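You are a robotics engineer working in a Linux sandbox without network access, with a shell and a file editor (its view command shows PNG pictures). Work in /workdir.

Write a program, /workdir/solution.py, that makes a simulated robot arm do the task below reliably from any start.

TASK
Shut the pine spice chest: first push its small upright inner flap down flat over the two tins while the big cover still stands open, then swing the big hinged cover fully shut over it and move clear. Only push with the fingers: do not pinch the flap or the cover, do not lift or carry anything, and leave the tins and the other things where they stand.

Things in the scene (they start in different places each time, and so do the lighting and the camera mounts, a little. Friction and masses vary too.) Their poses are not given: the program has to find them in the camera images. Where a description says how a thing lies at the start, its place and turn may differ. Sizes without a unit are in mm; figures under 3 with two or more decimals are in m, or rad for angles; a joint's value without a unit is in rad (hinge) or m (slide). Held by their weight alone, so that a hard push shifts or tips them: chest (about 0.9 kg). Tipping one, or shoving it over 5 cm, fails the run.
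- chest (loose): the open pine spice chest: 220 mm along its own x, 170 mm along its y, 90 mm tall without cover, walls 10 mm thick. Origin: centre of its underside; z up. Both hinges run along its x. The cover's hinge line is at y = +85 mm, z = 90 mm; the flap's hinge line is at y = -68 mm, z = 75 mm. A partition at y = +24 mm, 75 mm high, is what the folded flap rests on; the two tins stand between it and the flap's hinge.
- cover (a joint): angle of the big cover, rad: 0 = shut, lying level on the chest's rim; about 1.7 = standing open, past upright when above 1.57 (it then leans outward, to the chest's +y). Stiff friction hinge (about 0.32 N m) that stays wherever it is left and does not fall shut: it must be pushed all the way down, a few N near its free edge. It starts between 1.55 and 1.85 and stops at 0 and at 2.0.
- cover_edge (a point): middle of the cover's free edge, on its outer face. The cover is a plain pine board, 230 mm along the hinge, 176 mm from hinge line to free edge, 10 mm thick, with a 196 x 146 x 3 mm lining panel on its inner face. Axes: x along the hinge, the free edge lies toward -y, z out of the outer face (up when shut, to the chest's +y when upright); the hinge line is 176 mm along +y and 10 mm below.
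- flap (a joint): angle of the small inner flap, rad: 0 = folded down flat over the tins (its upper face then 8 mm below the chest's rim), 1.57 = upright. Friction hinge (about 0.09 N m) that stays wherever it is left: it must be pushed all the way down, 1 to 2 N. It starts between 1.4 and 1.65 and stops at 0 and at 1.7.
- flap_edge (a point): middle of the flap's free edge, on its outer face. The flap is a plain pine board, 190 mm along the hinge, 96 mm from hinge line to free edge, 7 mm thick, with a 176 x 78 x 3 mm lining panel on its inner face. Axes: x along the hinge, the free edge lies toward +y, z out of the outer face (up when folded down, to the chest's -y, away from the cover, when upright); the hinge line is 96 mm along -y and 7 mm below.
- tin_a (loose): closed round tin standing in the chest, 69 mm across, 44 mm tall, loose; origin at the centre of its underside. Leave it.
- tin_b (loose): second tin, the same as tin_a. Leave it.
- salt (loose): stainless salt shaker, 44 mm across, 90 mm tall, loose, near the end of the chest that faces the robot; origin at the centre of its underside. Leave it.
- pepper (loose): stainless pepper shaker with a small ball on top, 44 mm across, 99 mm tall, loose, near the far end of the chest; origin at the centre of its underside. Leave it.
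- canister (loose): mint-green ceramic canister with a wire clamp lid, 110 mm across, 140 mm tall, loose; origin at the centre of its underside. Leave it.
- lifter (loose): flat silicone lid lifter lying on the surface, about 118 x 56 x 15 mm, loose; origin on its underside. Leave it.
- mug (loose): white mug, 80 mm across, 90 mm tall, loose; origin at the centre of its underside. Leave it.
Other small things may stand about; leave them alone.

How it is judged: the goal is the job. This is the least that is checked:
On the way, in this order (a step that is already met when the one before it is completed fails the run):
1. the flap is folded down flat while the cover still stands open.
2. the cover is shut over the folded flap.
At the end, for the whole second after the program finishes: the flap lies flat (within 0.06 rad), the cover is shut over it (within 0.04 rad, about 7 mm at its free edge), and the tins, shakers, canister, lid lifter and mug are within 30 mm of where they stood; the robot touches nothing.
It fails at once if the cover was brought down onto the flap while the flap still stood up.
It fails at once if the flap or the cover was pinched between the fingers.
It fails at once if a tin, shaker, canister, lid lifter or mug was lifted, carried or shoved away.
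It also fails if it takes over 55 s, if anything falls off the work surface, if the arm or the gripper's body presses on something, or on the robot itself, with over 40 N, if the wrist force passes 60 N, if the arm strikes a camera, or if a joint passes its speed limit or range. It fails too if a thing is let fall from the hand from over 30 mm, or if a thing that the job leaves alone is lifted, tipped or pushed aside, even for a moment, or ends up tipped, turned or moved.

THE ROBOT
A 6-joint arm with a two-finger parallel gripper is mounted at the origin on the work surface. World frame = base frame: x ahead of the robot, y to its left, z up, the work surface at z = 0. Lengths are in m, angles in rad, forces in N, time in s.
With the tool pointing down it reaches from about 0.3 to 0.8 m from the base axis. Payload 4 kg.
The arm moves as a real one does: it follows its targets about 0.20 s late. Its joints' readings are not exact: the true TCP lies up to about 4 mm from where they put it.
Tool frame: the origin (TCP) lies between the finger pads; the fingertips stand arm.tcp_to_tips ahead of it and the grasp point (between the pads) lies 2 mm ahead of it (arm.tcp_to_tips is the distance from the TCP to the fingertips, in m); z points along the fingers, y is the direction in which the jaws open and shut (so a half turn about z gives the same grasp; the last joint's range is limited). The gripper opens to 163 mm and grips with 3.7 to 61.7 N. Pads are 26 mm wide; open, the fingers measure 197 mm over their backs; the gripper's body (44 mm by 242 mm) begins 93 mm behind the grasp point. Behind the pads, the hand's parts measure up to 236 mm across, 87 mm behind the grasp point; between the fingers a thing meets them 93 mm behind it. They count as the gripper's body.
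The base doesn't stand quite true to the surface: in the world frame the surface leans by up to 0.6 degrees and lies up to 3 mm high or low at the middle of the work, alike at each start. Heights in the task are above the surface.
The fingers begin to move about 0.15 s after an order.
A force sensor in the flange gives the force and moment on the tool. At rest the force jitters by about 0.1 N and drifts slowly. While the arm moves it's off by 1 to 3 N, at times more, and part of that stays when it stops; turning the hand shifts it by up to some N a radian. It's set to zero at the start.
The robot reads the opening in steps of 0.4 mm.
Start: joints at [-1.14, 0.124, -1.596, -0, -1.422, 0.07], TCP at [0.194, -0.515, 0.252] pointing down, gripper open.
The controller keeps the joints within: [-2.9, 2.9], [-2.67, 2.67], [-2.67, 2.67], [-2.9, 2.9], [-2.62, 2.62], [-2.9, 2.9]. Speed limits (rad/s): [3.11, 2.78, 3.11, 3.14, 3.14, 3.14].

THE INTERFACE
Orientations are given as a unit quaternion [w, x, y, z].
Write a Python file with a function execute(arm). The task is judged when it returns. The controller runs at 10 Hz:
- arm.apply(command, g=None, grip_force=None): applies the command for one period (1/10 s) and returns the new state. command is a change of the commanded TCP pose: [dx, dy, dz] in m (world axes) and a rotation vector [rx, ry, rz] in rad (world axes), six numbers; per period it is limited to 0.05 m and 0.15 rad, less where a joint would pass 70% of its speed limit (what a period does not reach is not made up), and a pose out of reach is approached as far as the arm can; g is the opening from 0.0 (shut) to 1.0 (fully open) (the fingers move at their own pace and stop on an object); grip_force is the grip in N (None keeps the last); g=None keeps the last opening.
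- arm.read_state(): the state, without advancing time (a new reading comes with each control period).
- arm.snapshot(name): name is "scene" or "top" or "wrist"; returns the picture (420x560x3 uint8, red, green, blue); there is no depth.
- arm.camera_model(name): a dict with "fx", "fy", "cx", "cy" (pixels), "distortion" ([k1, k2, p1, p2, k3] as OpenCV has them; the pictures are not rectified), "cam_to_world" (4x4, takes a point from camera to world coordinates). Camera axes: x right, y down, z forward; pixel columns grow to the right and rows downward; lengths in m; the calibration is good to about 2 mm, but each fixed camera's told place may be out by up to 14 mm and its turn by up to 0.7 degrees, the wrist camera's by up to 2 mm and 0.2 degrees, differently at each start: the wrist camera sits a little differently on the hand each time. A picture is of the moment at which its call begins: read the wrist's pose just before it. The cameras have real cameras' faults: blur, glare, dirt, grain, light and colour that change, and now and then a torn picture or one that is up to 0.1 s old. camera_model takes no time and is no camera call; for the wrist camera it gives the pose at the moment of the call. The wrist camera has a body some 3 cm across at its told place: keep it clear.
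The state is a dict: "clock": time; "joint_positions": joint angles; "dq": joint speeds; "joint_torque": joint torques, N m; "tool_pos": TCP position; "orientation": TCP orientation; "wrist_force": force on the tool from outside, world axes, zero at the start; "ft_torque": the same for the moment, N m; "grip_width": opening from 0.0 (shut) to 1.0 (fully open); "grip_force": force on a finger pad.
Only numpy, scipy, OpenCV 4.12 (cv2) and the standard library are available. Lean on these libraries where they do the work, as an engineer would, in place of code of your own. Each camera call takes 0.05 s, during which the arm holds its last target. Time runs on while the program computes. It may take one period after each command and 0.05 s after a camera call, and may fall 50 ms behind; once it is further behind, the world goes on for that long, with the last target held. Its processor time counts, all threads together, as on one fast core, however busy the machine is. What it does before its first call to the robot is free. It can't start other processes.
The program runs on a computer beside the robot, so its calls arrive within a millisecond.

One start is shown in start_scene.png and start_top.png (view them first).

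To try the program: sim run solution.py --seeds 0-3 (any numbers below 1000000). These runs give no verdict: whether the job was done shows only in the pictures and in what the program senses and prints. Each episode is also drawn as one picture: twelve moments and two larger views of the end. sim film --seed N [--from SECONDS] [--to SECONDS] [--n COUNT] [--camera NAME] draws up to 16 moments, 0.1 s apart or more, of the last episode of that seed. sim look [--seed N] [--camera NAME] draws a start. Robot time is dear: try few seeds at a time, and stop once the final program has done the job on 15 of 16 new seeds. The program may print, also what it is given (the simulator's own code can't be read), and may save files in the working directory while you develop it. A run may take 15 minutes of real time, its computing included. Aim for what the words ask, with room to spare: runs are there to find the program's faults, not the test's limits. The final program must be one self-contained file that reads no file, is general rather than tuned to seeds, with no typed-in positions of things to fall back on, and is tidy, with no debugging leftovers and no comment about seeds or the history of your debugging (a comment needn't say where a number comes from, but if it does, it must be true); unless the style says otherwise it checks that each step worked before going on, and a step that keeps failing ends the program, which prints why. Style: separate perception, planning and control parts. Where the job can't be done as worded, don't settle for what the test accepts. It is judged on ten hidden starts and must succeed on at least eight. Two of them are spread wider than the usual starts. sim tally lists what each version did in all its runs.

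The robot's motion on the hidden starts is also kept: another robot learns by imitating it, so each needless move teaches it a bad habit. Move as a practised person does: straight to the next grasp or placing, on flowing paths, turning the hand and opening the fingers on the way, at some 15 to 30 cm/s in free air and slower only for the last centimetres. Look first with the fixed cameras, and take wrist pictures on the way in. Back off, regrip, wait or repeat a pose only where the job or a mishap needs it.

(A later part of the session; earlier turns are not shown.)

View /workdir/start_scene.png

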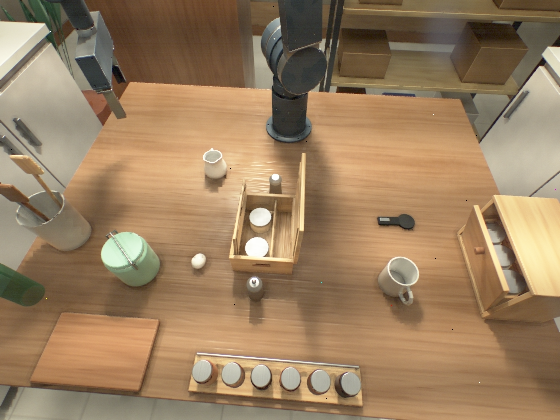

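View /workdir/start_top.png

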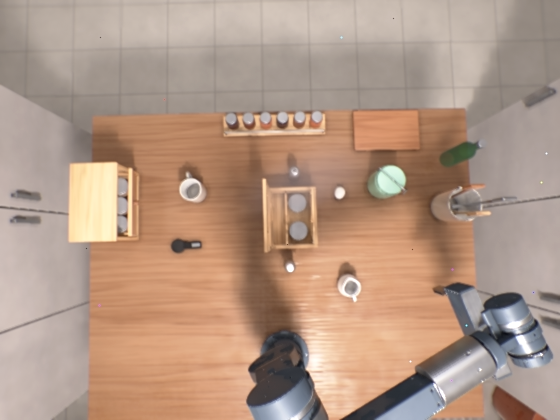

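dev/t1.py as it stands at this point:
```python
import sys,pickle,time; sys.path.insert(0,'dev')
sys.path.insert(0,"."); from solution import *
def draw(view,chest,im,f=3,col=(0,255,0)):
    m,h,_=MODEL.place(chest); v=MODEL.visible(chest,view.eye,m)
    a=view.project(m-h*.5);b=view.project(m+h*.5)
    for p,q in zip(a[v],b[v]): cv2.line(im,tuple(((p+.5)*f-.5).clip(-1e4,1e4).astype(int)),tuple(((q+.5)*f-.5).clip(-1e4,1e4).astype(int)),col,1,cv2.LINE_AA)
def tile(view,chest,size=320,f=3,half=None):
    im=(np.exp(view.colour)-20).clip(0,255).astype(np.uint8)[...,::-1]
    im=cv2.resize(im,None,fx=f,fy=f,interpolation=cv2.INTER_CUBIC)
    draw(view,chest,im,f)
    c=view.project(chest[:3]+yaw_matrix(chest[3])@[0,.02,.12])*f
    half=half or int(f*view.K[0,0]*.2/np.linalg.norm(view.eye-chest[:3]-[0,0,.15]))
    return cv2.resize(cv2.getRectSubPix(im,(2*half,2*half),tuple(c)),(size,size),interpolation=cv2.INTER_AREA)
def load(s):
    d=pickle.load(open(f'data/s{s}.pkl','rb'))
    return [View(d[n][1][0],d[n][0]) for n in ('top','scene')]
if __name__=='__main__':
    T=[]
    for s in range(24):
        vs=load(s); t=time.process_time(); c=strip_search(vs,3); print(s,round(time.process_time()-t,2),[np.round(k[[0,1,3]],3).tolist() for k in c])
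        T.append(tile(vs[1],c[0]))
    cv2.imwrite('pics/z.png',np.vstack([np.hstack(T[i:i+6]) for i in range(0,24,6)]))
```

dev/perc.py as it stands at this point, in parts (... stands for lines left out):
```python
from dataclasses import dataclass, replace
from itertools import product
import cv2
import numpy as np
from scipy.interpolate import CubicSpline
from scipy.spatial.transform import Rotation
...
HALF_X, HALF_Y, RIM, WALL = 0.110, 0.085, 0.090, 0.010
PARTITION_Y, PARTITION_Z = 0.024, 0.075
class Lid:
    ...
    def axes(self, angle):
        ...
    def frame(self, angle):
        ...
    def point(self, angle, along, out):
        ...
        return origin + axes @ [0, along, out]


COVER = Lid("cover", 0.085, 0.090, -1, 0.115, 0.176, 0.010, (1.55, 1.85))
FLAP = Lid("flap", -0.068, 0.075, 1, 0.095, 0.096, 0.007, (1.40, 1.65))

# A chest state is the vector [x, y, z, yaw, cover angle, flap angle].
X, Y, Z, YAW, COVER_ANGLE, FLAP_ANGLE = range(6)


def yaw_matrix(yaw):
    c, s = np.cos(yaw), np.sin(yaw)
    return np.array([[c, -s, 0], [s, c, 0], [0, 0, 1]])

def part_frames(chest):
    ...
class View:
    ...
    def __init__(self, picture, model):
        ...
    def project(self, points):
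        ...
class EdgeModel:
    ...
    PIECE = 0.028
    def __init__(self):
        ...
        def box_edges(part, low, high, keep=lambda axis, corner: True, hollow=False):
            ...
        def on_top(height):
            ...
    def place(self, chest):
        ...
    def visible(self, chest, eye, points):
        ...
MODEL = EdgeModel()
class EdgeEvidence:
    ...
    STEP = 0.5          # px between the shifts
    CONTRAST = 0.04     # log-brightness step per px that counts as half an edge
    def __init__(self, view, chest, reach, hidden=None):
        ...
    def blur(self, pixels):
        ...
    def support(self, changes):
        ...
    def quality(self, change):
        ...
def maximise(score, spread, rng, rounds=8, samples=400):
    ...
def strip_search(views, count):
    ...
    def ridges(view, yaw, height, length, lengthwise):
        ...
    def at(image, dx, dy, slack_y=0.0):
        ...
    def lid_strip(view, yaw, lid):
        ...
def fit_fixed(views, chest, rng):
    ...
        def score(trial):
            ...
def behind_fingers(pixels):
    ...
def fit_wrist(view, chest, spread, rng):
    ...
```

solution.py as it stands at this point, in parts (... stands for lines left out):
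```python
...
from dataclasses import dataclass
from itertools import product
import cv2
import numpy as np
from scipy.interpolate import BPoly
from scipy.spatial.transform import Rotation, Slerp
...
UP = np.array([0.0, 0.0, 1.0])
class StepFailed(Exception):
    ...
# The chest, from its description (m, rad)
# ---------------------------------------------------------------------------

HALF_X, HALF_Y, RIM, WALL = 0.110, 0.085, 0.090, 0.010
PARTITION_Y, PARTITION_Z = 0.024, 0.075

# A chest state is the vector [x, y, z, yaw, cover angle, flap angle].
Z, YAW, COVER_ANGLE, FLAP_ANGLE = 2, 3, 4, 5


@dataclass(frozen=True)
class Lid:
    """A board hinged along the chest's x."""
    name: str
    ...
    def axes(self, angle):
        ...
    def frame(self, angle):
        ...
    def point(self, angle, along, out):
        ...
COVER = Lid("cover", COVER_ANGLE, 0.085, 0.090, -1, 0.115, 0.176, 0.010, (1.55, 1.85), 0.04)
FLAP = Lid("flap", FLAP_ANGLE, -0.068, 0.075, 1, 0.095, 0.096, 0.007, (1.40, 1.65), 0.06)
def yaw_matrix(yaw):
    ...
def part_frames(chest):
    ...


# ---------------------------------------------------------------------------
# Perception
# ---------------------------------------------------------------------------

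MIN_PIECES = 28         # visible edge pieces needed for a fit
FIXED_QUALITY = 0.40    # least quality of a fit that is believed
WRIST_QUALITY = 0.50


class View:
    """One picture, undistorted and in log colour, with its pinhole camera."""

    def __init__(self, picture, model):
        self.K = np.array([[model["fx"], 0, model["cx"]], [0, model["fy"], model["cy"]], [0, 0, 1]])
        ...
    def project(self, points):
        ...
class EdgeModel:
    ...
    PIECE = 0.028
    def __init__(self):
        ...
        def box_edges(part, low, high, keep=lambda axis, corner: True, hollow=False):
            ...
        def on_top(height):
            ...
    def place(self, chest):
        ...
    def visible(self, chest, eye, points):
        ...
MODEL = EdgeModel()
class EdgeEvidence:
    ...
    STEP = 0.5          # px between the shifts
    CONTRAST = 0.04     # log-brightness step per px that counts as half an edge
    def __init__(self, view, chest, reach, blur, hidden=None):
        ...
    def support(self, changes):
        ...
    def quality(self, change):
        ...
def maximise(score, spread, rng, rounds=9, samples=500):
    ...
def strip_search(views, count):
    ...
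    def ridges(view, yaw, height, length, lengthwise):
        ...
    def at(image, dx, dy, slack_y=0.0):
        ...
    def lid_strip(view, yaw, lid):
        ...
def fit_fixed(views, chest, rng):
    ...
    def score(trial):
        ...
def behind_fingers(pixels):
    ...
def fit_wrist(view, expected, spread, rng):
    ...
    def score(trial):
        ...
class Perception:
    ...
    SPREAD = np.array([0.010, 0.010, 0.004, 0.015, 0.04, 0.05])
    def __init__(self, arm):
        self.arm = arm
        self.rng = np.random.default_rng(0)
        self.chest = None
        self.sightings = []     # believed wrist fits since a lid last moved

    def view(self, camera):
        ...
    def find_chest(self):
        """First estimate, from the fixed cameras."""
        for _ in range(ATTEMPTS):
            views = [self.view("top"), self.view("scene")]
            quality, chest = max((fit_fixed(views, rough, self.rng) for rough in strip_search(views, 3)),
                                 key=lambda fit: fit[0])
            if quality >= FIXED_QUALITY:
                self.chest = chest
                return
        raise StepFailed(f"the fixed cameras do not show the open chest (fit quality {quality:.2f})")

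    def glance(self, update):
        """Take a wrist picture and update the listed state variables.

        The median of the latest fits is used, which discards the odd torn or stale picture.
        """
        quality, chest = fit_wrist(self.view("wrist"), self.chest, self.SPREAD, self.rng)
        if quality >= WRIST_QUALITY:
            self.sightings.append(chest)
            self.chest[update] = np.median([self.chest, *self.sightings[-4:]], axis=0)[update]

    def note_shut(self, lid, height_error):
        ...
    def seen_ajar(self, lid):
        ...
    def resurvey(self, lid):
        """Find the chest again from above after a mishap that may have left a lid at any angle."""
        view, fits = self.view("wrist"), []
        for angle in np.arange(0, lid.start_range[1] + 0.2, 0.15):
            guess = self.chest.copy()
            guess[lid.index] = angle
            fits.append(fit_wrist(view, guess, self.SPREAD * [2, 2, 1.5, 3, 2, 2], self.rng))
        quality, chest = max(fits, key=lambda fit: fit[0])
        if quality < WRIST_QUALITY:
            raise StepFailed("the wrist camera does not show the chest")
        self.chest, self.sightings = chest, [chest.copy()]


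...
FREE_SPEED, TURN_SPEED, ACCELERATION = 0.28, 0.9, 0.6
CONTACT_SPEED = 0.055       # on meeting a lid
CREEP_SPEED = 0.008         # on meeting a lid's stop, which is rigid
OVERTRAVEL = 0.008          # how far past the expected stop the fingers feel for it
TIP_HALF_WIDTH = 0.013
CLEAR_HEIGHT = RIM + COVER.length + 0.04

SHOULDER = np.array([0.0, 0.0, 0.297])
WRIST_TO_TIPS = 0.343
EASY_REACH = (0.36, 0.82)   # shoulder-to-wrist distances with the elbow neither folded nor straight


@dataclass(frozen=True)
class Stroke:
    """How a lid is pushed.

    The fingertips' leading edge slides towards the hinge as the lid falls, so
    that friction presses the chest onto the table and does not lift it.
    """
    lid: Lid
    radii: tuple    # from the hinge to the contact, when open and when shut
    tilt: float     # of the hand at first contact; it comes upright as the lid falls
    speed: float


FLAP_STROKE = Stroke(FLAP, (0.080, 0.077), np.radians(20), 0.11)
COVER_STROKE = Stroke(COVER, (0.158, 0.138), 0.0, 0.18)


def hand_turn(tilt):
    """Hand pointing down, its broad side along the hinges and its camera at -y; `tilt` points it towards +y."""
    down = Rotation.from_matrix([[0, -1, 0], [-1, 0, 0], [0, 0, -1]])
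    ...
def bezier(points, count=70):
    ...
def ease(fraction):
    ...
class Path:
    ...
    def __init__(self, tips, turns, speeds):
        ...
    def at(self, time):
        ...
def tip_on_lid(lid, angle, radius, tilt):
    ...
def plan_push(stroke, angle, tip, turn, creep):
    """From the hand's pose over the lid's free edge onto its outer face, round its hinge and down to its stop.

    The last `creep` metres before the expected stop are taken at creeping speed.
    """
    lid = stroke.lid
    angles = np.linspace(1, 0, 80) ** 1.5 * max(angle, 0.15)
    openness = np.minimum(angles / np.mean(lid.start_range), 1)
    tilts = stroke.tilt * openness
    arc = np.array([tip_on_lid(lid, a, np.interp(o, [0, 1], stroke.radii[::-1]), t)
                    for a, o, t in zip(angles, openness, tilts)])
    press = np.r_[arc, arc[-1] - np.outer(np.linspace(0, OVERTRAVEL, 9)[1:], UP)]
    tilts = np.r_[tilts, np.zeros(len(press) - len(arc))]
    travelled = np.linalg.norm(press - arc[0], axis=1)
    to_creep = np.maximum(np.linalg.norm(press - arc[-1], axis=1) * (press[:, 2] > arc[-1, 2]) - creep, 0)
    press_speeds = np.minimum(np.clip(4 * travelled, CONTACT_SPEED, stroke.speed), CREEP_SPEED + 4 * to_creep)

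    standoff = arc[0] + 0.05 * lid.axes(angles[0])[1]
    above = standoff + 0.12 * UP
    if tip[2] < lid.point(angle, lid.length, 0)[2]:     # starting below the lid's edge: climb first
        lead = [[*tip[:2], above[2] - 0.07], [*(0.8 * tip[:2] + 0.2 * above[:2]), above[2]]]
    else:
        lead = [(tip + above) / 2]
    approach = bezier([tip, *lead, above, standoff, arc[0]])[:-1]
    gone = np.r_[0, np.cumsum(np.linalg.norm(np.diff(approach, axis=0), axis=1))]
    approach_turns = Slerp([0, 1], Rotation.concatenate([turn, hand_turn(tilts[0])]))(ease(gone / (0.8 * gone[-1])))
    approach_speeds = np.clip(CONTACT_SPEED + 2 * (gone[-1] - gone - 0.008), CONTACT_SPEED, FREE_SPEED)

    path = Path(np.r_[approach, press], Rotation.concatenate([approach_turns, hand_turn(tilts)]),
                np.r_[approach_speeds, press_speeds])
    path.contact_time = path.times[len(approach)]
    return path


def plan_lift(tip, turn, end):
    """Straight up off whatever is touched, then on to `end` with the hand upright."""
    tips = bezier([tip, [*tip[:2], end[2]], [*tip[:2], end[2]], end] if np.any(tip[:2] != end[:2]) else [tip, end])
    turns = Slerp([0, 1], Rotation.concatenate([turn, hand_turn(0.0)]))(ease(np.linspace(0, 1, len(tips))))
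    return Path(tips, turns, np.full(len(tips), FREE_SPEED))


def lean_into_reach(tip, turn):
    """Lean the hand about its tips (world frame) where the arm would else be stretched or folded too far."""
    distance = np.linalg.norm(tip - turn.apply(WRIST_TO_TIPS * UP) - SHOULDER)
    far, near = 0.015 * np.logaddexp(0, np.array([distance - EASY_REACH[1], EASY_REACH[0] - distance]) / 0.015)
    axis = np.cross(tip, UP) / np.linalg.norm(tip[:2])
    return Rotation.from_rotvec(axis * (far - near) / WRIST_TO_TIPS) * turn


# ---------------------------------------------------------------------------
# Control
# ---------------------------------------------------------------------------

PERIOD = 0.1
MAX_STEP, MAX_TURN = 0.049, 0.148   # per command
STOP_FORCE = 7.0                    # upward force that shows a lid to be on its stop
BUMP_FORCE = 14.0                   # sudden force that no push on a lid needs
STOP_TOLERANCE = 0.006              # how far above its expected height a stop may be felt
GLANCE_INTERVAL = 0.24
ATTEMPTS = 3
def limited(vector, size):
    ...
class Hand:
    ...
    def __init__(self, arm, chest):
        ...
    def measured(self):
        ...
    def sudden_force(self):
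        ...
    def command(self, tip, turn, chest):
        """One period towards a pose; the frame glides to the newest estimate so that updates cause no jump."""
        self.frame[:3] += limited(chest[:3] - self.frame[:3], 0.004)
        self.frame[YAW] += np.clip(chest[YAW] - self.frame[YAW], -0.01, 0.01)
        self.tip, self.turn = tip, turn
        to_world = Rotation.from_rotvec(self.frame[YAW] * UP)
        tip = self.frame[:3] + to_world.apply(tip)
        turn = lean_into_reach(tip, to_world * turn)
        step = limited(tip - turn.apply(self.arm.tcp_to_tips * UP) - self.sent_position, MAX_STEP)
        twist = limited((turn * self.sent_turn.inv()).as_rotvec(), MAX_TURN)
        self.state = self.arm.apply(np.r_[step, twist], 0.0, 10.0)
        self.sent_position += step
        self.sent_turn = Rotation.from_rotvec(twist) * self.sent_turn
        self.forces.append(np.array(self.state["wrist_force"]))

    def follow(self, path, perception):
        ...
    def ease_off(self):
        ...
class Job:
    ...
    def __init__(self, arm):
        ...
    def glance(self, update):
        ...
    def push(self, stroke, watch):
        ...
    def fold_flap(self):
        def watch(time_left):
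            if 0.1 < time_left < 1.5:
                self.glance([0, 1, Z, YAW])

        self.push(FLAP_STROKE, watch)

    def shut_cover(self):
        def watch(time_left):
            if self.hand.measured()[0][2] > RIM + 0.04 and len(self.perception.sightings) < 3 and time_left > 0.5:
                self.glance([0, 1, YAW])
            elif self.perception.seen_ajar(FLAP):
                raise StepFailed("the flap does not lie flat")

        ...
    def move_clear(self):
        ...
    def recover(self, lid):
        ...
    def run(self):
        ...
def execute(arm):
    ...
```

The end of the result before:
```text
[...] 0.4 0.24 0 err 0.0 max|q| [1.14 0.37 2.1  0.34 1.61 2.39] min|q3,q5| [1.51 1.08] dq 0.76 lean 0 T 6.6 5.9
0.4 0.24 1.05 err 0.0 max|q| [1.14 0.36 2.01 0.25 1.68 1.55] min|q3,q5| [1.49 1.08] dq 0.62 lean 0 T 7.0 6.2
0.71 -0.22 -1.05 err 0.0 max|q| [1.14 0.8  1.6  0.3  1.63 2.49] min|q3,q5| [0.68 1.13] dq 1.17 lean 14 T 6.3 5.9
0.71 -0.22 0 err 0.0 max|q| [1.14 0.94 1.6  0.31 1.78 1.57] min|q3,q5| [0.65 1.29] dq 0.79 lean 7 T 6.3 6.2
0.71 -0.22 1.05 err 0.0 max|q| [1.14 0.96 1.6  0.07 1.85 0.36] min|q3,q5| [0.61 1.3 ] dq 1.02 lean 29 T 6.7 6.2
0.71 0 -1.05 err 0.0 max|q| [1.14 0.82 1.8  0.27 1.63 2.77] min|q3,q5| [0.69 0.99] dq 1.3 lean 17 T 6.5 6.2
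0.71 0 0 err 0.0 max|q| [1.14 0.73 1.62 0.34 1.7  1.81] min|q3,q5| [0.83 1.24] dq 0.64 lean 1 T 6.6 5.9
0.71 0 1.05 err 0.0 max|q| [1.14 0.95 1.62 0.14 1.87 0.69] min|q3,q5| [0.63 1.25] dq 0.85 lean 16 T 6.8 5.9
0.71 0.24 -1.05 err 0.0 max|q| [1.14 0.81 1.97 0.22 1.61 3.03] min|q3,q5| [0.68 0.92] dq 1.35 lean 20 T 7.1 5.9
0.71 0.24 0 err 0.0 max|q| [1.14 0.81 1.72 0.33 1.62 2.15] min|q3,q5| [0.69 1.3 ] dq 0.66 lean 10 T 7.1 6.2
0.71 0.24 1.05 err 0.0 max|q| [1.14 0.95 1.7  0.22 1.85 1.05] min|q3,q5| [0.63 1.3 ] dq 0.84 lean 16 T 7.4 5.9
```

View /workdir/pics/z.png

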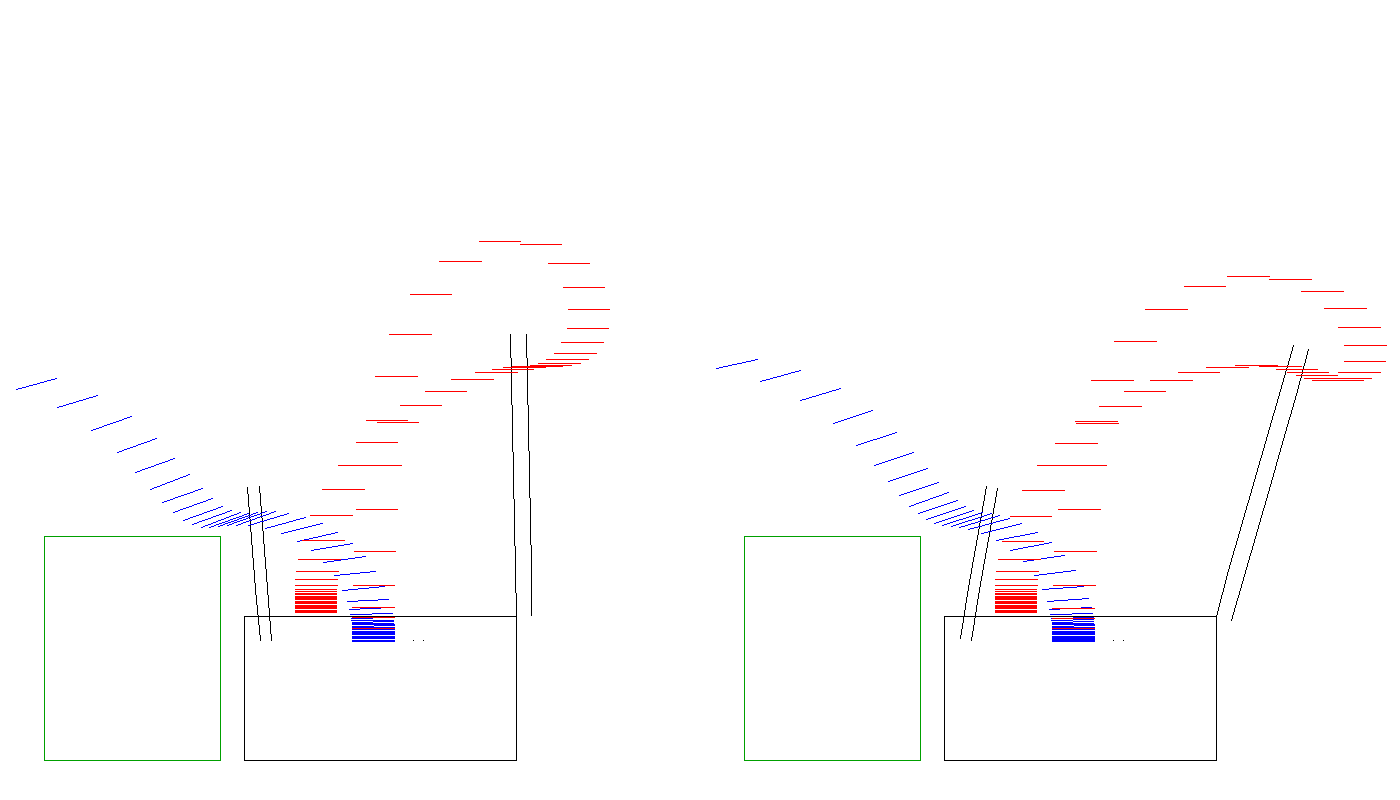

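```bash
cd /workdir; python3 - <<'E'
s=open('solution.py').read()
def rep(a,b):
    global s
    assert s.count(a)==1,a
    s=s.replace(a,b)
rep('''FIXED_QUALITY = 0.40    # least quality of a fit that is believed
WRIST_QUALITY = 0.50
''','''SURE_QUALITY = 0.75     # of a fit to the fixed cameras that needs no second opinion
LEAST_QUALITY = 0.45    # of any fit that is used at all
''')
s=s.replace('WRIST_QUALITY','LEAST_QUALITY')
rep('''        for _ in range(ATTEMPTS):
            views = [self.view("top"), self.view("scene")]
            quality, chest = max((fit_fixed(views, rough, self.rng) for rough in strip_search(views, 3)),
                                 key=lambda fit: fit[0])
            if quality >= FIXED_QUALITY:
                self.chest = chest
                return
        raise StepFailed(f"the fixed cameras do not show the open chest (fit quality {quality:.2f})")
''','''        fits = []
        for _ in range(ATTEMPTS):
            views = [self.view("top"), self.view("scene")]
            fits += [fit_fixed(views, rough, self.rng) for rough in strip_search(views, 3)]
            quality, self.chest = max(fits, key=lambda fit: fit[0])
            self.sure = quality >= SURE_QUALITY
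            if self.sure:
                break
        if quality < LEAST_QUALITY:
            raise StepFailed(f"the fixed cameras do not show the open chest (fit quality {quality:.2f})")
''')
rep('''        self.chest = None
''','''        self.chest = None
        self.sure = False
''')
rep('''            self.sightings.append(chest)
''','''            self.sure = True
            self.sightings.append(chest)
''')
rep("self.chest, self.sightings = chest, [chest.copy()]","self.chest, self.sightings, self.sure = chest, [chest.copy()], True")
rep('''            if 0.1 < time_left < 1.5:
                self.glance([0, 1, Z, YAW])
''','''            if 0.1 < time_left < 1.5:
                self.glance([X, Y, Z, YAW])
            if time_left < 0.3 and not self.perception.sure:
                raise StepFailed("the wrist camera does not confirm the chest's place")
''')
rep("[0, 1, YAW]","[X, Y, YAW]")
rep("Z, YAW, COVER_ANGLE, FLAP_ANGLE = 2, 3, 4, 5","X, Y, Z, YAW, COVER_ANGLE, FLAP_ANGLE = range(6)")
rep("np.radians(20), 0.11","np.radians(16), 0.11")
rep('''    standoff = arc[0] + 0.05 * lid.axes(angles[0])[1]
    above = standoff + 0.12 * UP
''','''    standoff = arc[0] + 0.05 * lid.axes(angles[0])[1] + 0.012 * UP     # sloping in keeps above things beside the chest
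    above = standoff + 0.105 * UP
''')
rep('''def lean_into_reach(tip, turn):
    """Lean the hand about its tips (world frame) where the arm would else be stretched or folded too far."""
    distance = np.linalg.norm(tip - turn.apply(WRIST_TO_TIPS * UP) - SHOULDER)
    far, near = 0.015 * np.logaddexp(0, np.array([distance - EASY_REACH[1], EASY_REACH[0] - distance]) / 0.015)
    axis = np.cross(tip, UP) / np.linalg.norm(tip[:2])
    return Rotation.from_rotvec(axis * (far - near) / WRIST_TO_TIPS) * turn
''','''def soft_excess(value, softness):
    return softness * np.logaddexp(0, value / softness)


def within_reach(tip, turn):
    """Lean and twist the hand about its tips (world frame) where the arm would else near its limits."""
    distance = np.linalg.norm(tip - turn.apply(WRIST_TO_TIPS * UP) - SHOULDER)
    excess = soft_excess(distance - EASY_REACH[1], 0.015) - soft_excess(EASY_REACH[0] - distance, 0.015)
    turn = Rotation.from_rotvec(np.cross(tip, UP) / np.linalg.norm(tip[:2]) * excess / WRIST_TO_TIPS) * turn

    wrist, heading = tip - turn.apply(WRIST_TO_TIPS * UP), turn.apply([1, 0, 0])
    twist = (np.arctan2(wrist[1], wrist[0]) - np.arctan2(heading[1], heading[0]) + np.pi / 2) % (2 * np.pi) - np.pi / 2
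    return turn * Rotation.from_rotvec(-soft_excess(twist - EASY_TWIST, 0.03) * UP)
''')
s=s.replace('lean_into_reach','within_reach')
rep('''nor straight
''','''nor straight
EASY_TWIST = 2.65           # of the hand from the arm's plane, short of the last joint's limit
''')
open('solution.py','w').write(s)
E
sed -i 's/lean_into_reach/within_reach/' dev/t6.py; OMP_NUM_THREADS=1 python3 dev/t6.py | grep -e -1.05
cat > dev/wrap.py <<'E'


import pickle
_exec=execute
class Spy:
    def __init__(s,arm): s.a=arm; s.log=[]; s.pics=[]; s.tcp_to_tips=arm.tcp_to_tips
    def apply(s,*a): st=s.a.apply(*a); s.log.append((st,a[0])); return st
    def read_state(s): return s.a.read_state()
    def camera_model(s,n): s.m=s.a.camera_model(n); return s.m
    def snapshot(s,n): im=s.a.snapshot(n); s.pics.append((n,s.m,im)); return im
def execute(arm):
    global fit_wrist,fit_fixed
    np.set_printoptions(suppress=True,linewidth=200)
    spy=Spy(arm); W=[];F=[];S=[]
    fw,ff,ns=fit_wrist,fit_fixed,Perception.note_shut
    def a(*k): r=fw(*k); W.append((spy.log[-1][0]['clock'],r[0],r[1].copy())); return r
    def b(*k): r=ff(*k); F.append((r[0],r[1].copy())); return r
    def c(self,lid,h): S.append((lid.name,round(spy.log[-1][0]['clock'],1),round(h*1e3,1))); ns(self,lid,h)
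    fit_wrist,fit_fixed,Perception.note_shut=a,b,c
    _exec(spy)
    q,c0=max(F,key=lambda f:f[0]); Rc=yaw_matrix(c0[3])
    print('fixed',c0.round(3),[round(f[0],2) for f in F],'stops',S)
    t1=S[0][1] if S else 99; t2=S[-1][1] if len(S)>1 else 99
    for nm,lo,hi in (('in',0,t1),('over',t1,t2),('out',t2,99)):
        w=[x for x in W if lo<x[0]<=hi]; g=[x[2] for x in w if x[1]>=LEAST_QUALITY]
        if g: m=np.median(g,0); print(nm,(Rc.T@(m-c0)[:3]*1e3).round(1),round(m[3]-c0[3],3),'cover',np.round([x[4] for x in g],3)[-3:],'flap',np.round([x[5] for x in g],3)[-3:],'q',[round(x[1],1) for x in w])
        else: print(nm,'NONE',[round(x[1],1) for x in w])
    end=[(n,arm.camera_model(n),arm.snapshot(n)) for n in ('top','scene','wrist')]
    pickle.dump((c0,spy.log,spy.pics,W,end),open('/workdir/data/run_%d_%d.pkl'%(round(c0[0]*1e3),round(c0[1]*1e3)),'wb'))
E
cat solution.py dev/wrap.py > dev/try1.py; sim run dev/try1.py --seeds 0,11,22
```

```text
0.4 -0.22 -1.05 err 0.0 max|q| [1.14 0.28 2.13 0.29 1.58 2.4 ] min|q3,q5| [1.53 1.07] dq 1.01 lean 0 T 6.0 5.9
0.4 0 -1.05 err 0.0 max|q| [1.14 0.75 2.36 0.26 1.54 2.73] min|q3,q5| [1.51 1.09] dq 1.5 lean 8 T 6.4 6.2
0.4 0.24 -1.05 err 0.0 max|q| [1.14 0.92 2.39 0.21 1.6  2.81] min|q3,q5| [1.36 1.08] dq 2.0 lean 31 T 6.9 5.9
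0.71 -0.22 -1.05 err 0.0 max|q| [1.14 0.8  1.6  0.23 1.63 2.49] min|q3,q5| [0.68 1.17] dq 1.22 lean 14 T 6.3 5.9
0.71 0 -1.05 err 0.0 max|q| [1.14 0.82 1.77 0.21 1.63 2.71] min|q3,q5| [0.69 1.05] dq 1.34 lean 18 T 6.5 6.2
0.71 0.24 -1.05 err 0.0 max|q| [1.14 0.81 1.94 0.17 1.61 2.71] min|q3,q5| [0.68 1.01] dq 1.38 lean 27 T 7.1 5.9
seed 0: ran (13.72 s, 0.47 s of it while the program computed)
  peaks (forces smoothed over 0.04 s; joint_speed as a share of its limit): {'wrist_N': 15.83, 'joint_speed': 0.37}
  printed:
    The flap is folded and the cover is shut.
    fixed [ 0.541 -0.017  0.002 -0.515  1.761  1.55 ] [1.09, 0.36, 0.36] stops [('flap', 6.0, np.float64(-1.5)), ('cover', 11.2, np.float64(0.3))]
    in [ 6.   0.4 -4.5] 0.013 cover [1.76  1.761 1.761] flap [1.531 1.527 1.522] q [0.0, 0.0, 1.9, 1.9, 1.7, 1.8]
    over [ 4.9  2.6 -0.7] 0.013 cover [1.762 1.783 1.781] flap [0.036 0.011 0.02 ] q [1.9, 2.4, 2.4]
    out [ 5.1  2.9 -5.4] 0.012 cover [ 0.013 -0.004  0.   ] flap [-0.  0.  0.] q [2.7, 3.4, 3.9]
seed 11: ran (13.17 s, 0.33 s of it while the program computed)
  peaks (forces smoothed over 0.04 s; joint_speed as a share of its limit): {'wrist_N': 19.48, 'joint_speed': 0.4}
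  printed:
    The flap is folded and the cover is shut.
    fixed [ 0.452 -0.118 -0.001 -0.788  1.847  1.44 ] [1.11, 0.51, -0.04] stops [('flap', 5.3, np.float64(1.0)), ('cover', 10.7, np.float64(0.2))]
    in [ 8.3 14.8 -1.9] 0.0 cover [1.848 1.848 1.847] flap [1.449 1.491 1.491] q [2.0, 0.0, 2.0, 1.9, 1.9, 1.8]
    over [ 7.5 17.1 -2.6] 0.0 cover [1.849 1.852 1.863] flap [0.012 0.018 0.027] q [2.2, 2.4, 2.1]
    out [ 7.7 15.2  1.2] -0.001 cover [-0.026 -0.022 -0.023] flap [ 0.  0. -0.] q [2.4, 2.2, 3.8]
seed 22: ran (13.52 s, 0.37 s of it while the program computed)
  peaks (forces smoothed over 0.04 s; joint_speed as a share of its limit): {'wrist_N': 18.96, 'joint_speed': 0.2}
  printed:
    The flap is folded and the cover is shut.
    fixed [ 0.584 -0.159 -0.002  0.1    1.761  1.605] [1.02, 0.58, 0.18] stops [('flap', 5.8, np.float64(-0.9)), ('cover', 11.0, np.float64(0.2))]
    in [14.3 -2.2 -0.9] 0.006 cover [1.761 1.761 1.761] flap [1.63  1.603 1.603] q [1.3, 1.6, 1.5, 1.4, 1.9, 2.0]
    over [14.1 -1.   3.2] 0.007 cover [1.762 1.779 1.785] flap [-0.004  0.067  0.016] q [2.0, 2.0, 2.5]
    out [14.7 -2.6  2.6] 0.005 cover [-0.02  -0.025  0.006] flap [-0. -0.  0.] q [2.0, 2.5, 3.1]
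seed 0 drawn, picture: /workdir/pics/film_29_0.png
seed 11 drawn, picture: /workdir/pics/film_29_11.png
seed 22 drawn, picture: /workdir/pics/film_29_22.png
3 run
```

View /workdir/pics/film_29_22.png

```bash
cd /workdir; cat > dev/t7.py <<'E'
from t1 import *
np.set_printoptions(suppress=True,linewidth=200)
c0,L,P,W,end=pickle.load(open(sys.argv[1],'rb')); Rc=yaw_matrix(c0[3]); last=None
for s,cmd in L:
    R=Rotation.from_quat(s['orientation'],scalar_first=True)
    tip=Rc.T@(s['tool_pos']+R.apply([0,0,.014])-c0[:3])
    v=0 if last is None else np.linalg.norm(tip-last[0])/(s['clock']-last[1]); last=tip,s['clock']
    print('%.2f'%s['clock'],(tip*1e3).round(),'v',round(v*100,1),'cmd',(Rc.T@cmd[:3]*1e3).round(1),round(np.linalg.norm(cmd[3:]),3),(Rc.T@s['wrist_force']).round(1))
for w in W: print(round(w[0],2),round(w[1],1),(Rc.T@(w[2]-c0)[:3]*1e3).round(1),w[2][3:].round(3))
E
ls data/run*; python3 dev/t7.py data/run_584*
```

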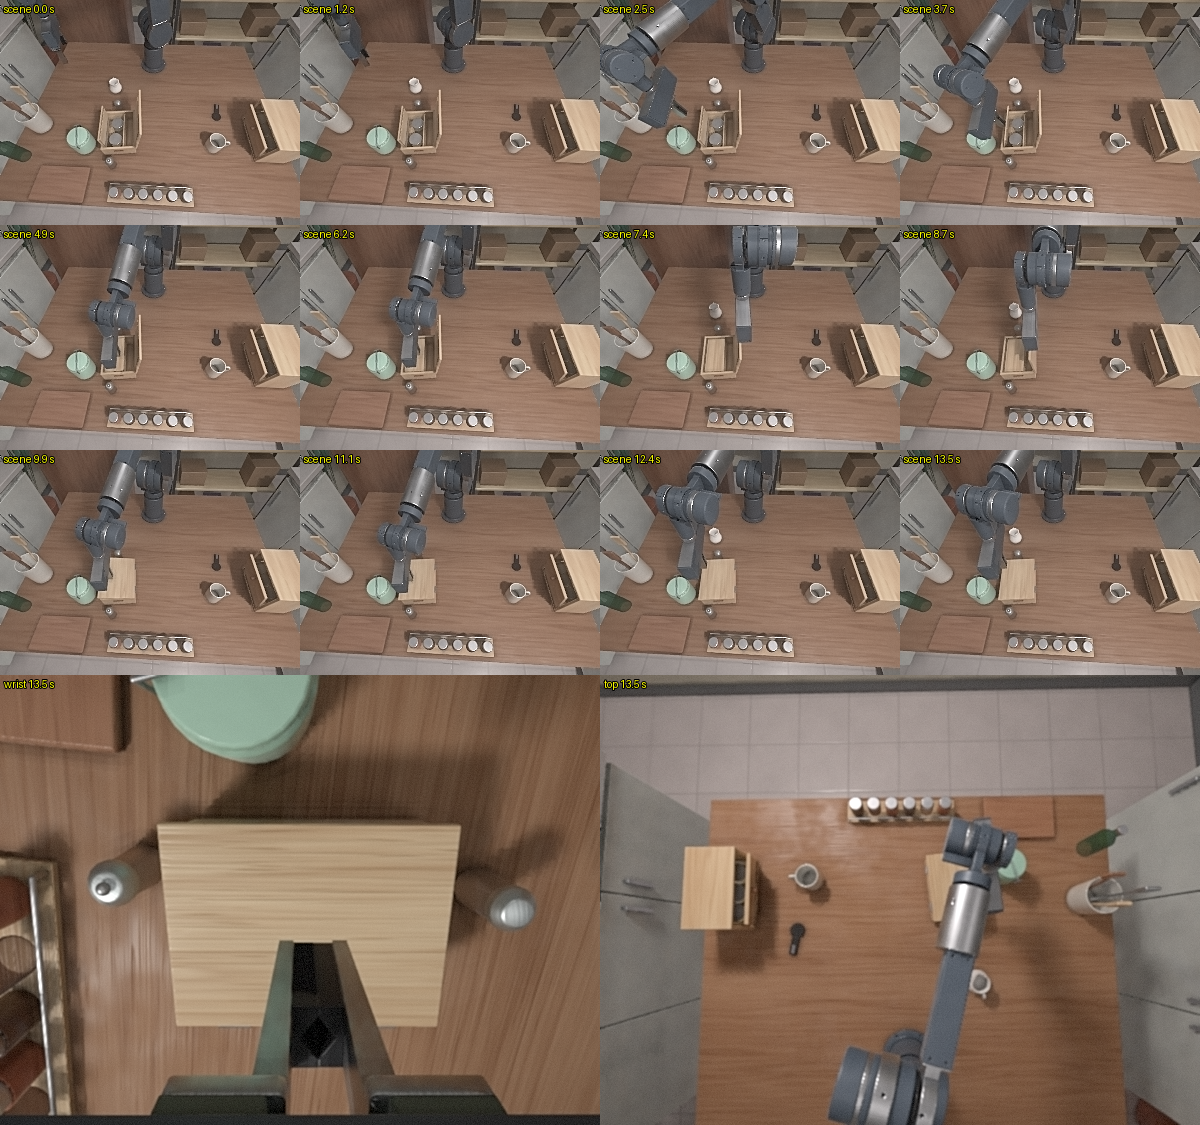

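```text
data/run_452_-118.pkl
data/run_541_-17.pkl
data/run_584_-159.pkl
0.57 [-423. -314.  240.] v 0 cmd [5.8 2.4 0.4] 0.001 [-0.   0.1  0.1]
0.67 [-422. -314.  241.] v 1.5 cmd [5.8 2.4 0.4] 0.001 [-0.3 -0.1  0.6]
0.77 [-417. -313.  241.] v 5.3 cmd [13.3  5.4  0.8] 0.004 [-1.9 -0.1  0. ]
0.87 [-408. -309.  242.] v 9.6 cmd [19.6  7.9  1.2] 0.01 [-2.5 -1.  -0.4]
0.97 [-394. -303.  243.] v 15.3 cmd [24.4  9.9  1.4] 0.018 [-1.3 -0.8 -1.7]
1.07 [-375. -294.  244.] v 21.1 cmd [25.9 10.4  1.3] 0.026 [-2.6 -0.3 -1.5]
1.17 [-352. -285.  247.] v 25.3 cmd [25.9 10.3  1. ] 0.031 [ 0.4 -0.7  0.2]
1.27 [-326. -275.  248.] v 27.1 cmd [25.9 10.3  0.7] 0.035 [0.5 1.5 0.8]
1.37 [-301. -264.  249.] v 27.7 cmd [25.9 10.3  0.2] 0.037 [ 0.2  1.6 -0.2]
1.47 [-275. -254.  249.] v 27.9 cmd [25.9 10.3 -0.3] 0.039 [-0.5  0.9 -0.3]
1.57 [-249. -243.  249.] v 28.0 cmd [25.8 10.4 -0.9] 0.038 [-1.  -0.8  0.6]
1.67 [-223. -233.  249.] v 28.0 cmd [25.8 10.5 -1.7] 0.036 [-0.4  1.2 -0.3]
1.82 [-187. -218.  247.] v 25.9 cmd [42.8 14.4 -4.4] 0.046 [-0.3  1.7 -0.7]
1.92 [-162. -208.  246.] v 27.6 cmd [27.9 10.1 -4.6] 0.026 [-1.4  1.1  0.4]
2.07 [-119. -193.  240.] v 30.5 cmd [ 41.4  16.2 -10.3] 0.024 [ 0.1  0.3 -0.6]
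2.17 [ -92. -183.  235.] v 29.3 cmd [25.4 11.3 -9.8] 0.006 [-0.8 -0.4  0.5]
2.32 [ -52. -165.  223.] v 30.2 cmd [ 24.7  14.9 -16.3] 0.0 [-0.7  0.6  0. ]
2.42 [ -32. -155.  213.] v 24.5 cmd [ 10.5   8.3 -10.7] 0.0 [-0.4  0.5  0.8]
2.57 [  -9. -140.  196.] v 21.4 cmd [  9.1  10.8 -14.2] 0.0 [-0.6  1.4 -0.2]
2.67 [   1. -133.  187.] v 14.8 cmd [ 3.   6.4 -7.6] 0.0 [-0.1  0.7 -0.3]
2.82 [   9. -122.  174.] v 12.5 cmd [ 2.7  8.7 -8.2] 0.0 [-0.3  0.6 -0.1]
2.92 [  11. -116.  166.] v 10.3 cmd [ 0.4  5.2 -3.6] 0.0 [-0.6  0.5  0. ]
3.07 [  13. -107.  156.] v 9.4 cmd [ 0.9  8.2 -3.4] 0.0 [-1.2  0.8 -0.1]
3.17 [  14. -102.  153.] v 5.8 cmd [-0.   5.4 -0.7] 0.0 [-0.8  0.8 -0.1]
3.27 [ 15. -96. 152.] v 6.1 cmd [-0.   5.5  0.4] 0.002 [-0.1  0.5  0.4]
3.37 [ 15. -90. 152.] v 5.7 cmd [-0.   5.7  0. ] 0.013 [-1.  -0.2  0.3]
3.47 [ 16. -84. 152.] v 6.3 cmd [-0.   6.6 -0.4] 0.015 [-1.2 -0.9  0.6]
3.57 [ 16. -78. 152.] v 5.7 cmd [-0.1  9.6 -1.6] 0.022 [ 0.  -1.2  1.9]
3.67 [ 16. -71. 151.] v 7.3 cmd [-0.1 10.8 -3.3] 0.026 [ 0.1 -1.7  1.7]
3.77 [ 16. -62. 149.] v 9.5 cmd [-0.1 10.2 -4.7] 0.026 [ 0.1 -0.7  1.5]
3.87 [ 16. -52. 146.] v 10.5 cmd [-0.1  9.5 -6.1] 0.026 [-0.2 -0.4  2.2]
3.97 [ 16. -42. 141.] v 10.8 cmd [-0.   8.5 -7.4] 0.026 [0.3 0.9 3.1]
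4.07 [ 16. -33. 135.] v 10.9 cmd [-0.   7.3 -8.5] 0.026 [0.6 0.9 2.7]
4.17 [ 15. -25. 127.] v 11.0 cmd [-0.   6.  -9.4] 0.026 [-0.5 -0.1  2.2]
4.27 [ 15. -18. 119.] v 10.9 cmd [-0.   3.8 -8.1] 0.022 [0.2 0.7 1.8]
4.37 [ 15. -13. 110.] v 10.3 cmd [-0.   2.  -5.7] 0.015 [ 0.3 -0.3  1.6]
4.47 [ 15.  -9. 102.] v 8.3 cmd [-0.   1.1 -3.9] 0.01 [-0.2  2.1  0.5]
4.57 [15. -8. 96.] v 6.2 cmd [-0.   0.6 -2.6] 0.007 [-0.9  0.7  0.9]
4.67 [15. -7. 92.] v 4.0 cmd [-0.   0.3 -1.8] 0.004 [-0.5  1.5  1.3]
4.77 [15. -7. 90.] v 2.7 cmd [-0.   0.2 -1.2] 0.003 [-1.   1.4  1. ]
4.87 [15. -7. 88.] v 1.8 cmd [-0.   0.1 -0.9] 0.002 [-0.   1.6  1.3]
4.97 [15. -7. 87.] v 1.3 cmd [-0.   0.1 -0.8] 0.002 [-0.3  1.1  1. ]
5.07 [15. -7. 86.] v 0.9 cmd [-0.   0.1 -0.8] 0.002 [-0.4  0.9  0.9]
5.17 [15. -6. 85.] v 0.8 cmd [-0.   0.1 -0.8] 0.002 [-0.7  1.6  0.7]
5.27 [15. -6. 84.] v 0.8 cmd [-0.   0.1 -0.8] 0.002 [-0.5  1.   0.6]
5.37 [15. -6. 83.] v 0.7 cmd [-0.   0.  -0.8] 0.001 [-0.3  0.8  1.3]
5.47 [15. -6. 83.] v 0.6 cmd [ 0.  -0.  -0.8] 0.0 [-0.7  0.6  1.4]
5.57 [15. -6. 82.] v 0.5 cmd [ 0.  -0.  -0.8] 0.0 [-0.8  0.6  1.4]
5.67 [15. -6. 82.] v 0.6 cmd [ 0.  -0.  -0.8] 0.0 [-0.8  0.9  1.5]
5.77 [15. -6. 81.] v 1.0 cmd [ 0.  -0.  -0.8] 0.0 [-2.6  2.4 11.9]
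5.87 [15. -6. 81.] v 0.1 cmd [ 0.5 -0.1  9.3] 0.0 [-3.6  3.2 19.6]
5.97 [15. -6. 81.] v 0.2 cmd [-0.   0.   6.5] 0.0 [ 3.  -0.1  4.3]
6.07 [12. -5. 83.] v 3.8 cmd [-0.   0.3 14.1] 0.0 [-1.2  0.7 -0.2]
6.17 [12. -5. 93.] v 9.8 cmd [-0.   0.8 21.1] 0.0 [-0.   0.6 -0.9]
6.27 [ 14.  -5. 111.] v 17.8 cmd [-0.   2.  26.4] 0.0 [-0.6  0.6  0.4]
6.37 [ 15.  -4. 134.] v 22.6 cmd [-0.   3.6 27.8] 0.0 [-1.1  0.2 -0.8]
6.52 [ 16.  -1. 170.] v 24.4 cmd [-0.3 10.  40.8] 0.001 [-0.6  0.6 -0.5]
6.62 [ 15.   4. 194.] v 25.0 cmd [-0.1 10.6 25.9] 0.0 [-1.  -1.2 -0.2]
6.77 [ 16.  16. 236.] v 28.7 cmd [-0.4 24.6 34. ] 0.0 [-1.  -0.3  0.1]
6.87 [ 15.  29. 259.] v 26.5 cmd [-0.2 22.5 16.5] 0.0 [-1.3 -1.  -0.4]
7.02 [ 16.  56. 290.] v 28.0 cmd [-0.4 40.3  9.5] 0.0 [ 0.9 -0.9 -0.1]
7.12 [ 16.  80. 302.] v 26.1 cmd [-0.2 23.3 -4.6] 0.0 [-0.6 -0.9  1.1]
7.22 [ 17. 107. 309.] v 27.9 cmd [-0.2 16.8 -9.8] 0.0 [-0.5  0.5  1.2]
7.32 [ 16. 130. 306.] v 23.2 cmd [ -0.1  10.3 -12.1] 0.0 [-0.1  0.5  1.1]
7.42 [ 15. 146. 297.] v 18.8 cmd [ -0.1   4.3 -12.3] 0.0 [-0.2  0.6  0.1]
7.52 [ 14. 156. 284.] v 16.5 cmd [ -0.   -0.4 -10.6] 0.0 [-0.6  1.2  0.7]
7.62 [ 13. 160. 272.] v 12.6 cmd [ 0.  -3.4 -8. ] 0.0 [-0.9  0.6 -0.2]
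7.72 [ 13. 161. 262.] v 9.2 cmd [ 0.  -4.7 -5.4] 0.0 [-0.5  0.9  0.4]
7.82 [ 13. 159. 255.] v 7.9 cmd [ 0.  -5.  -3.2] 0.0 [-1.3  1.1  0.8]
7.92 [ 13. 155. 249.] v 7.3 cmd [ 0.  -5.2 -1.8] 0.0 [-0.3  0.8  0.4]
8.02 [ 13. 150. 245.] v 6.6 cmd [ 0.  -5.4 -0.6] 0.0 [-0.8  0.8  0.7]
8.12 [ 13. 144. 243.] v 5.9 cmd [ 0.  -5.3  1.3] 0.0 [-0.3  0.7  0.4]
8.22 [ 13. 139. 242.] v 5.5 cmd [ 0.  -5.4  1.1] 0.0 [0.4 3.1 3.2]
8.32 [ 12. 134. 242.] v 5.3 cmd [ 0.  -6.3  0.7] 0.0 [-0.5  3.5  3. ]
8.42 [ 13. 128. 243.] v 6.0 cmd [ 0.1 -8.9  0.5] 0.0 [-1.6  2.9 -1.3]
8.52 [ 13. 120. 244.] v 7.4 cmd [  0.1 -12.9  -0.1] 0.0 [-1.3  2.4 -1.1]
8.62 [ 13. 110. 245.] v 10.0 cmd [  0.1 -17.4  -1.9] 0.0 [-1.9  4.   2.1]
8.72 [ 14.  97. 245.] v 13.7 cmd [  0.1 -17.5  -4. ] 0.0 [-0.7  3.   2.8]
8.82 [ 13.  80. 243.] v 16.4 cmd [  0.1 -17.   -6. ] 0.0 [0.7 1.6 2.6]
8.92 [ 14.  63. 238.] v 17.7 cmd [  0.1 -16.1  -8. ] 0.0 [-0.5  2.   2.8]
9.02 [ 14.  47. 231.] v 17.9 cmd [  0.1 -15.1  -9.8] 0.0 [-0.3  2.2  2.5]
9.12 [ 14.  31. 223.] v 17.8 cmd [  0.1 -13.8 -11.6] 0.0 [-0.6  0.8  2.9]
9.22 [ 14.  16. 213.] v 17.8 cmd [  0.1 -12.3 -13.2] 0.0 [0.2 1.  3.2]
9.32 [ 14.   3. 202.] v 17.6 cmd [  0.1 -10.5 -14.6] 0.0 [-0.5  1.3  1.6]
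9.42 [ 16. -10. 190.] v 17.2 cmd [  0.1  -8.7 -15.8] 0.0 [-0.9  0.5  1.8]
9.52 [ 16. -20. 176.] v 17.5 cmd [  0.   -6.6 -16.7] 0.0 [0.6 0.2 1.8]
9.62 [ 16. -28. 159.] v 18.4 cmd [  0.   -3.7 -13.9] 0.0 [ 0.7 -0.4  1.3]
9.72 [ 15. -34. 143.] v 17.3 cmd [ 0.  -1.7 -9.5] 0.0 [-0.3 -0.2  1.6]
9.82 [ 14. -37. 130.] v 13.6 cmd [ 0.  -0.8 -6.4] 0.0 [-0.6 -0.8  1.2]
9.92 [ 14. -39. 121.] v 9.2 cmd [ 0.  -0.4 -4.3] 0.0 [-0.5 -0.   1.2]
10.02 [ 14. -40. 115.] v 6.0 cmd [ 0.  -0.2 -2.9] 0.0 [-0.2 -0.6  1.1]
10.12 [ 15. -41. 111.] v 4.2 cmd [ 0.  -0.1 -1.9] 0.0 [-0.5  0.1  1.2]
10.22 [ 15. -41. 108.] v 3.0 cmd [ 0.  -0.  -1.3] 0.0 [-0.8  0.4  1.4]
10.32 [ 15. -41. 106.] v 2.1 cmd [ 0. -0. -1.] 0.0 [-0.6 -0.7  1.5]
10.42 [ 15. -41. 104.] v 1.5 cmd [ 0.  -0.  -0.8] 0.0 [-0.3 -0.4  0.5]
10.52 [ 15. -41. 103.] v 1.2 cmd [ 0.  -0.  -0.8] 0.0 [ 0.  -0.2  0.8]
10.62 [ 15. -41. 102.] v 1.0 cmd [-0.   0.  -0.8] 0.0 [-0.4 -0.3  1. ]
10.72 [ 15. -41. 101.] v 0.9 cmd [-0.   0.  -0.8] 0.0 [0.5 0.  1.2]
10.82 [ 15. -41. 100.] v 0.9 cmd [-0.   0.  -0.8] 0.0 [ 0.1 -0.3  1.8]
10.92 [ 14. -41.  99.] v 0.9 cmd [ 0.  -0.  -0.8] 0.0 [ 0.  -0.6  1. ]
11.02 [ 14. -41.  99.] v 0.4 cmd [ 0.  -0.  -0.8] 0.0 [-2.1  0.9 11. ]
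11.12 [ 14. -41.  99.] v 0.0 cmd [ 0.1 -0.1  6.3] 0.0 [-3.   1.4 11.7]
11.22 [ 14. -41.  99.] v 0.0 cmd [-0.   0.   8.9] 0.0 [ 0.  -0.2  9.1]
11.32 [ 12. -40. 101.] v 3.1 cmd [-0.  0. 15.] 0.0 [-1.2  0.6 -1. ]
11.42 [ 11. -40. 111.] v 9.9 cmd [-0.  0. 21.] 0.0 [-0.4  0.7 -0.6]
11.52 [ 13. -41. 129.] v 19.0 cmd [-0.   0.  26.3] 0.0 [-0.1  0.5 -1.3]
11.67 [ 15. -42. 162.] v 22.1 cmd [-0.  0. 32.] 0.0 [0.2 0.2 0.1]
11.77 [ 15. -41. 183.] v 20.4 cmd [-0.   0.  13.9] 0.0 [ 0.2 -0.2 -0.4]
11.92 [ 16. -42. 212.] v 19.2 cmd [-0.   0.   9.1] 0.0 [-0.8 -0.2  2. ]
12.02 [ 15. -42. 221.] v 9.8 cmd [-0.   0.   0.7] 0.0 [-1.3  0.1  0.6]
1.67 1.3 [12.9 -3.9 -0.2] [0.106 1.76  1.615]
1.92 1.6 [13.2 -2.5 -1.6] [0.112 1.761 1.612]
2.17 1.5 [21.7  0.6  0.3] [0.103 1.761 1.641]
2.42 1.4 [14.3 -5.   2.4] [0.102 1.761 1.63 ]
2.67 1.9 [14.  -1.8 -2.8] [0.107 1.761 1.603]
2.92 2.0 [15.6  2.3 -7.8] [0.106 1.761 1.603]
6.37 2.0 [14.2 -1.4 -1.7] [ 0.107  1.762 -0.004]
6.62 2.0 [14.1 -1.   3.2] [0.106 1.779 0.067]
6.87 2.5 [13.8  8.4 12. ] [0.107 1.785 0.016]
11.52 2.0 [14.7 -2.6  3.2] [ 0.106 -0.02  -0.   ]
11.77 2.5 [14.6 -2.2  2.6] [ 0.105 -0.025 -0.   ]
12.02 3.1 [15.2 -3.  -3.5] [0.103 0.006 0.   ]
```

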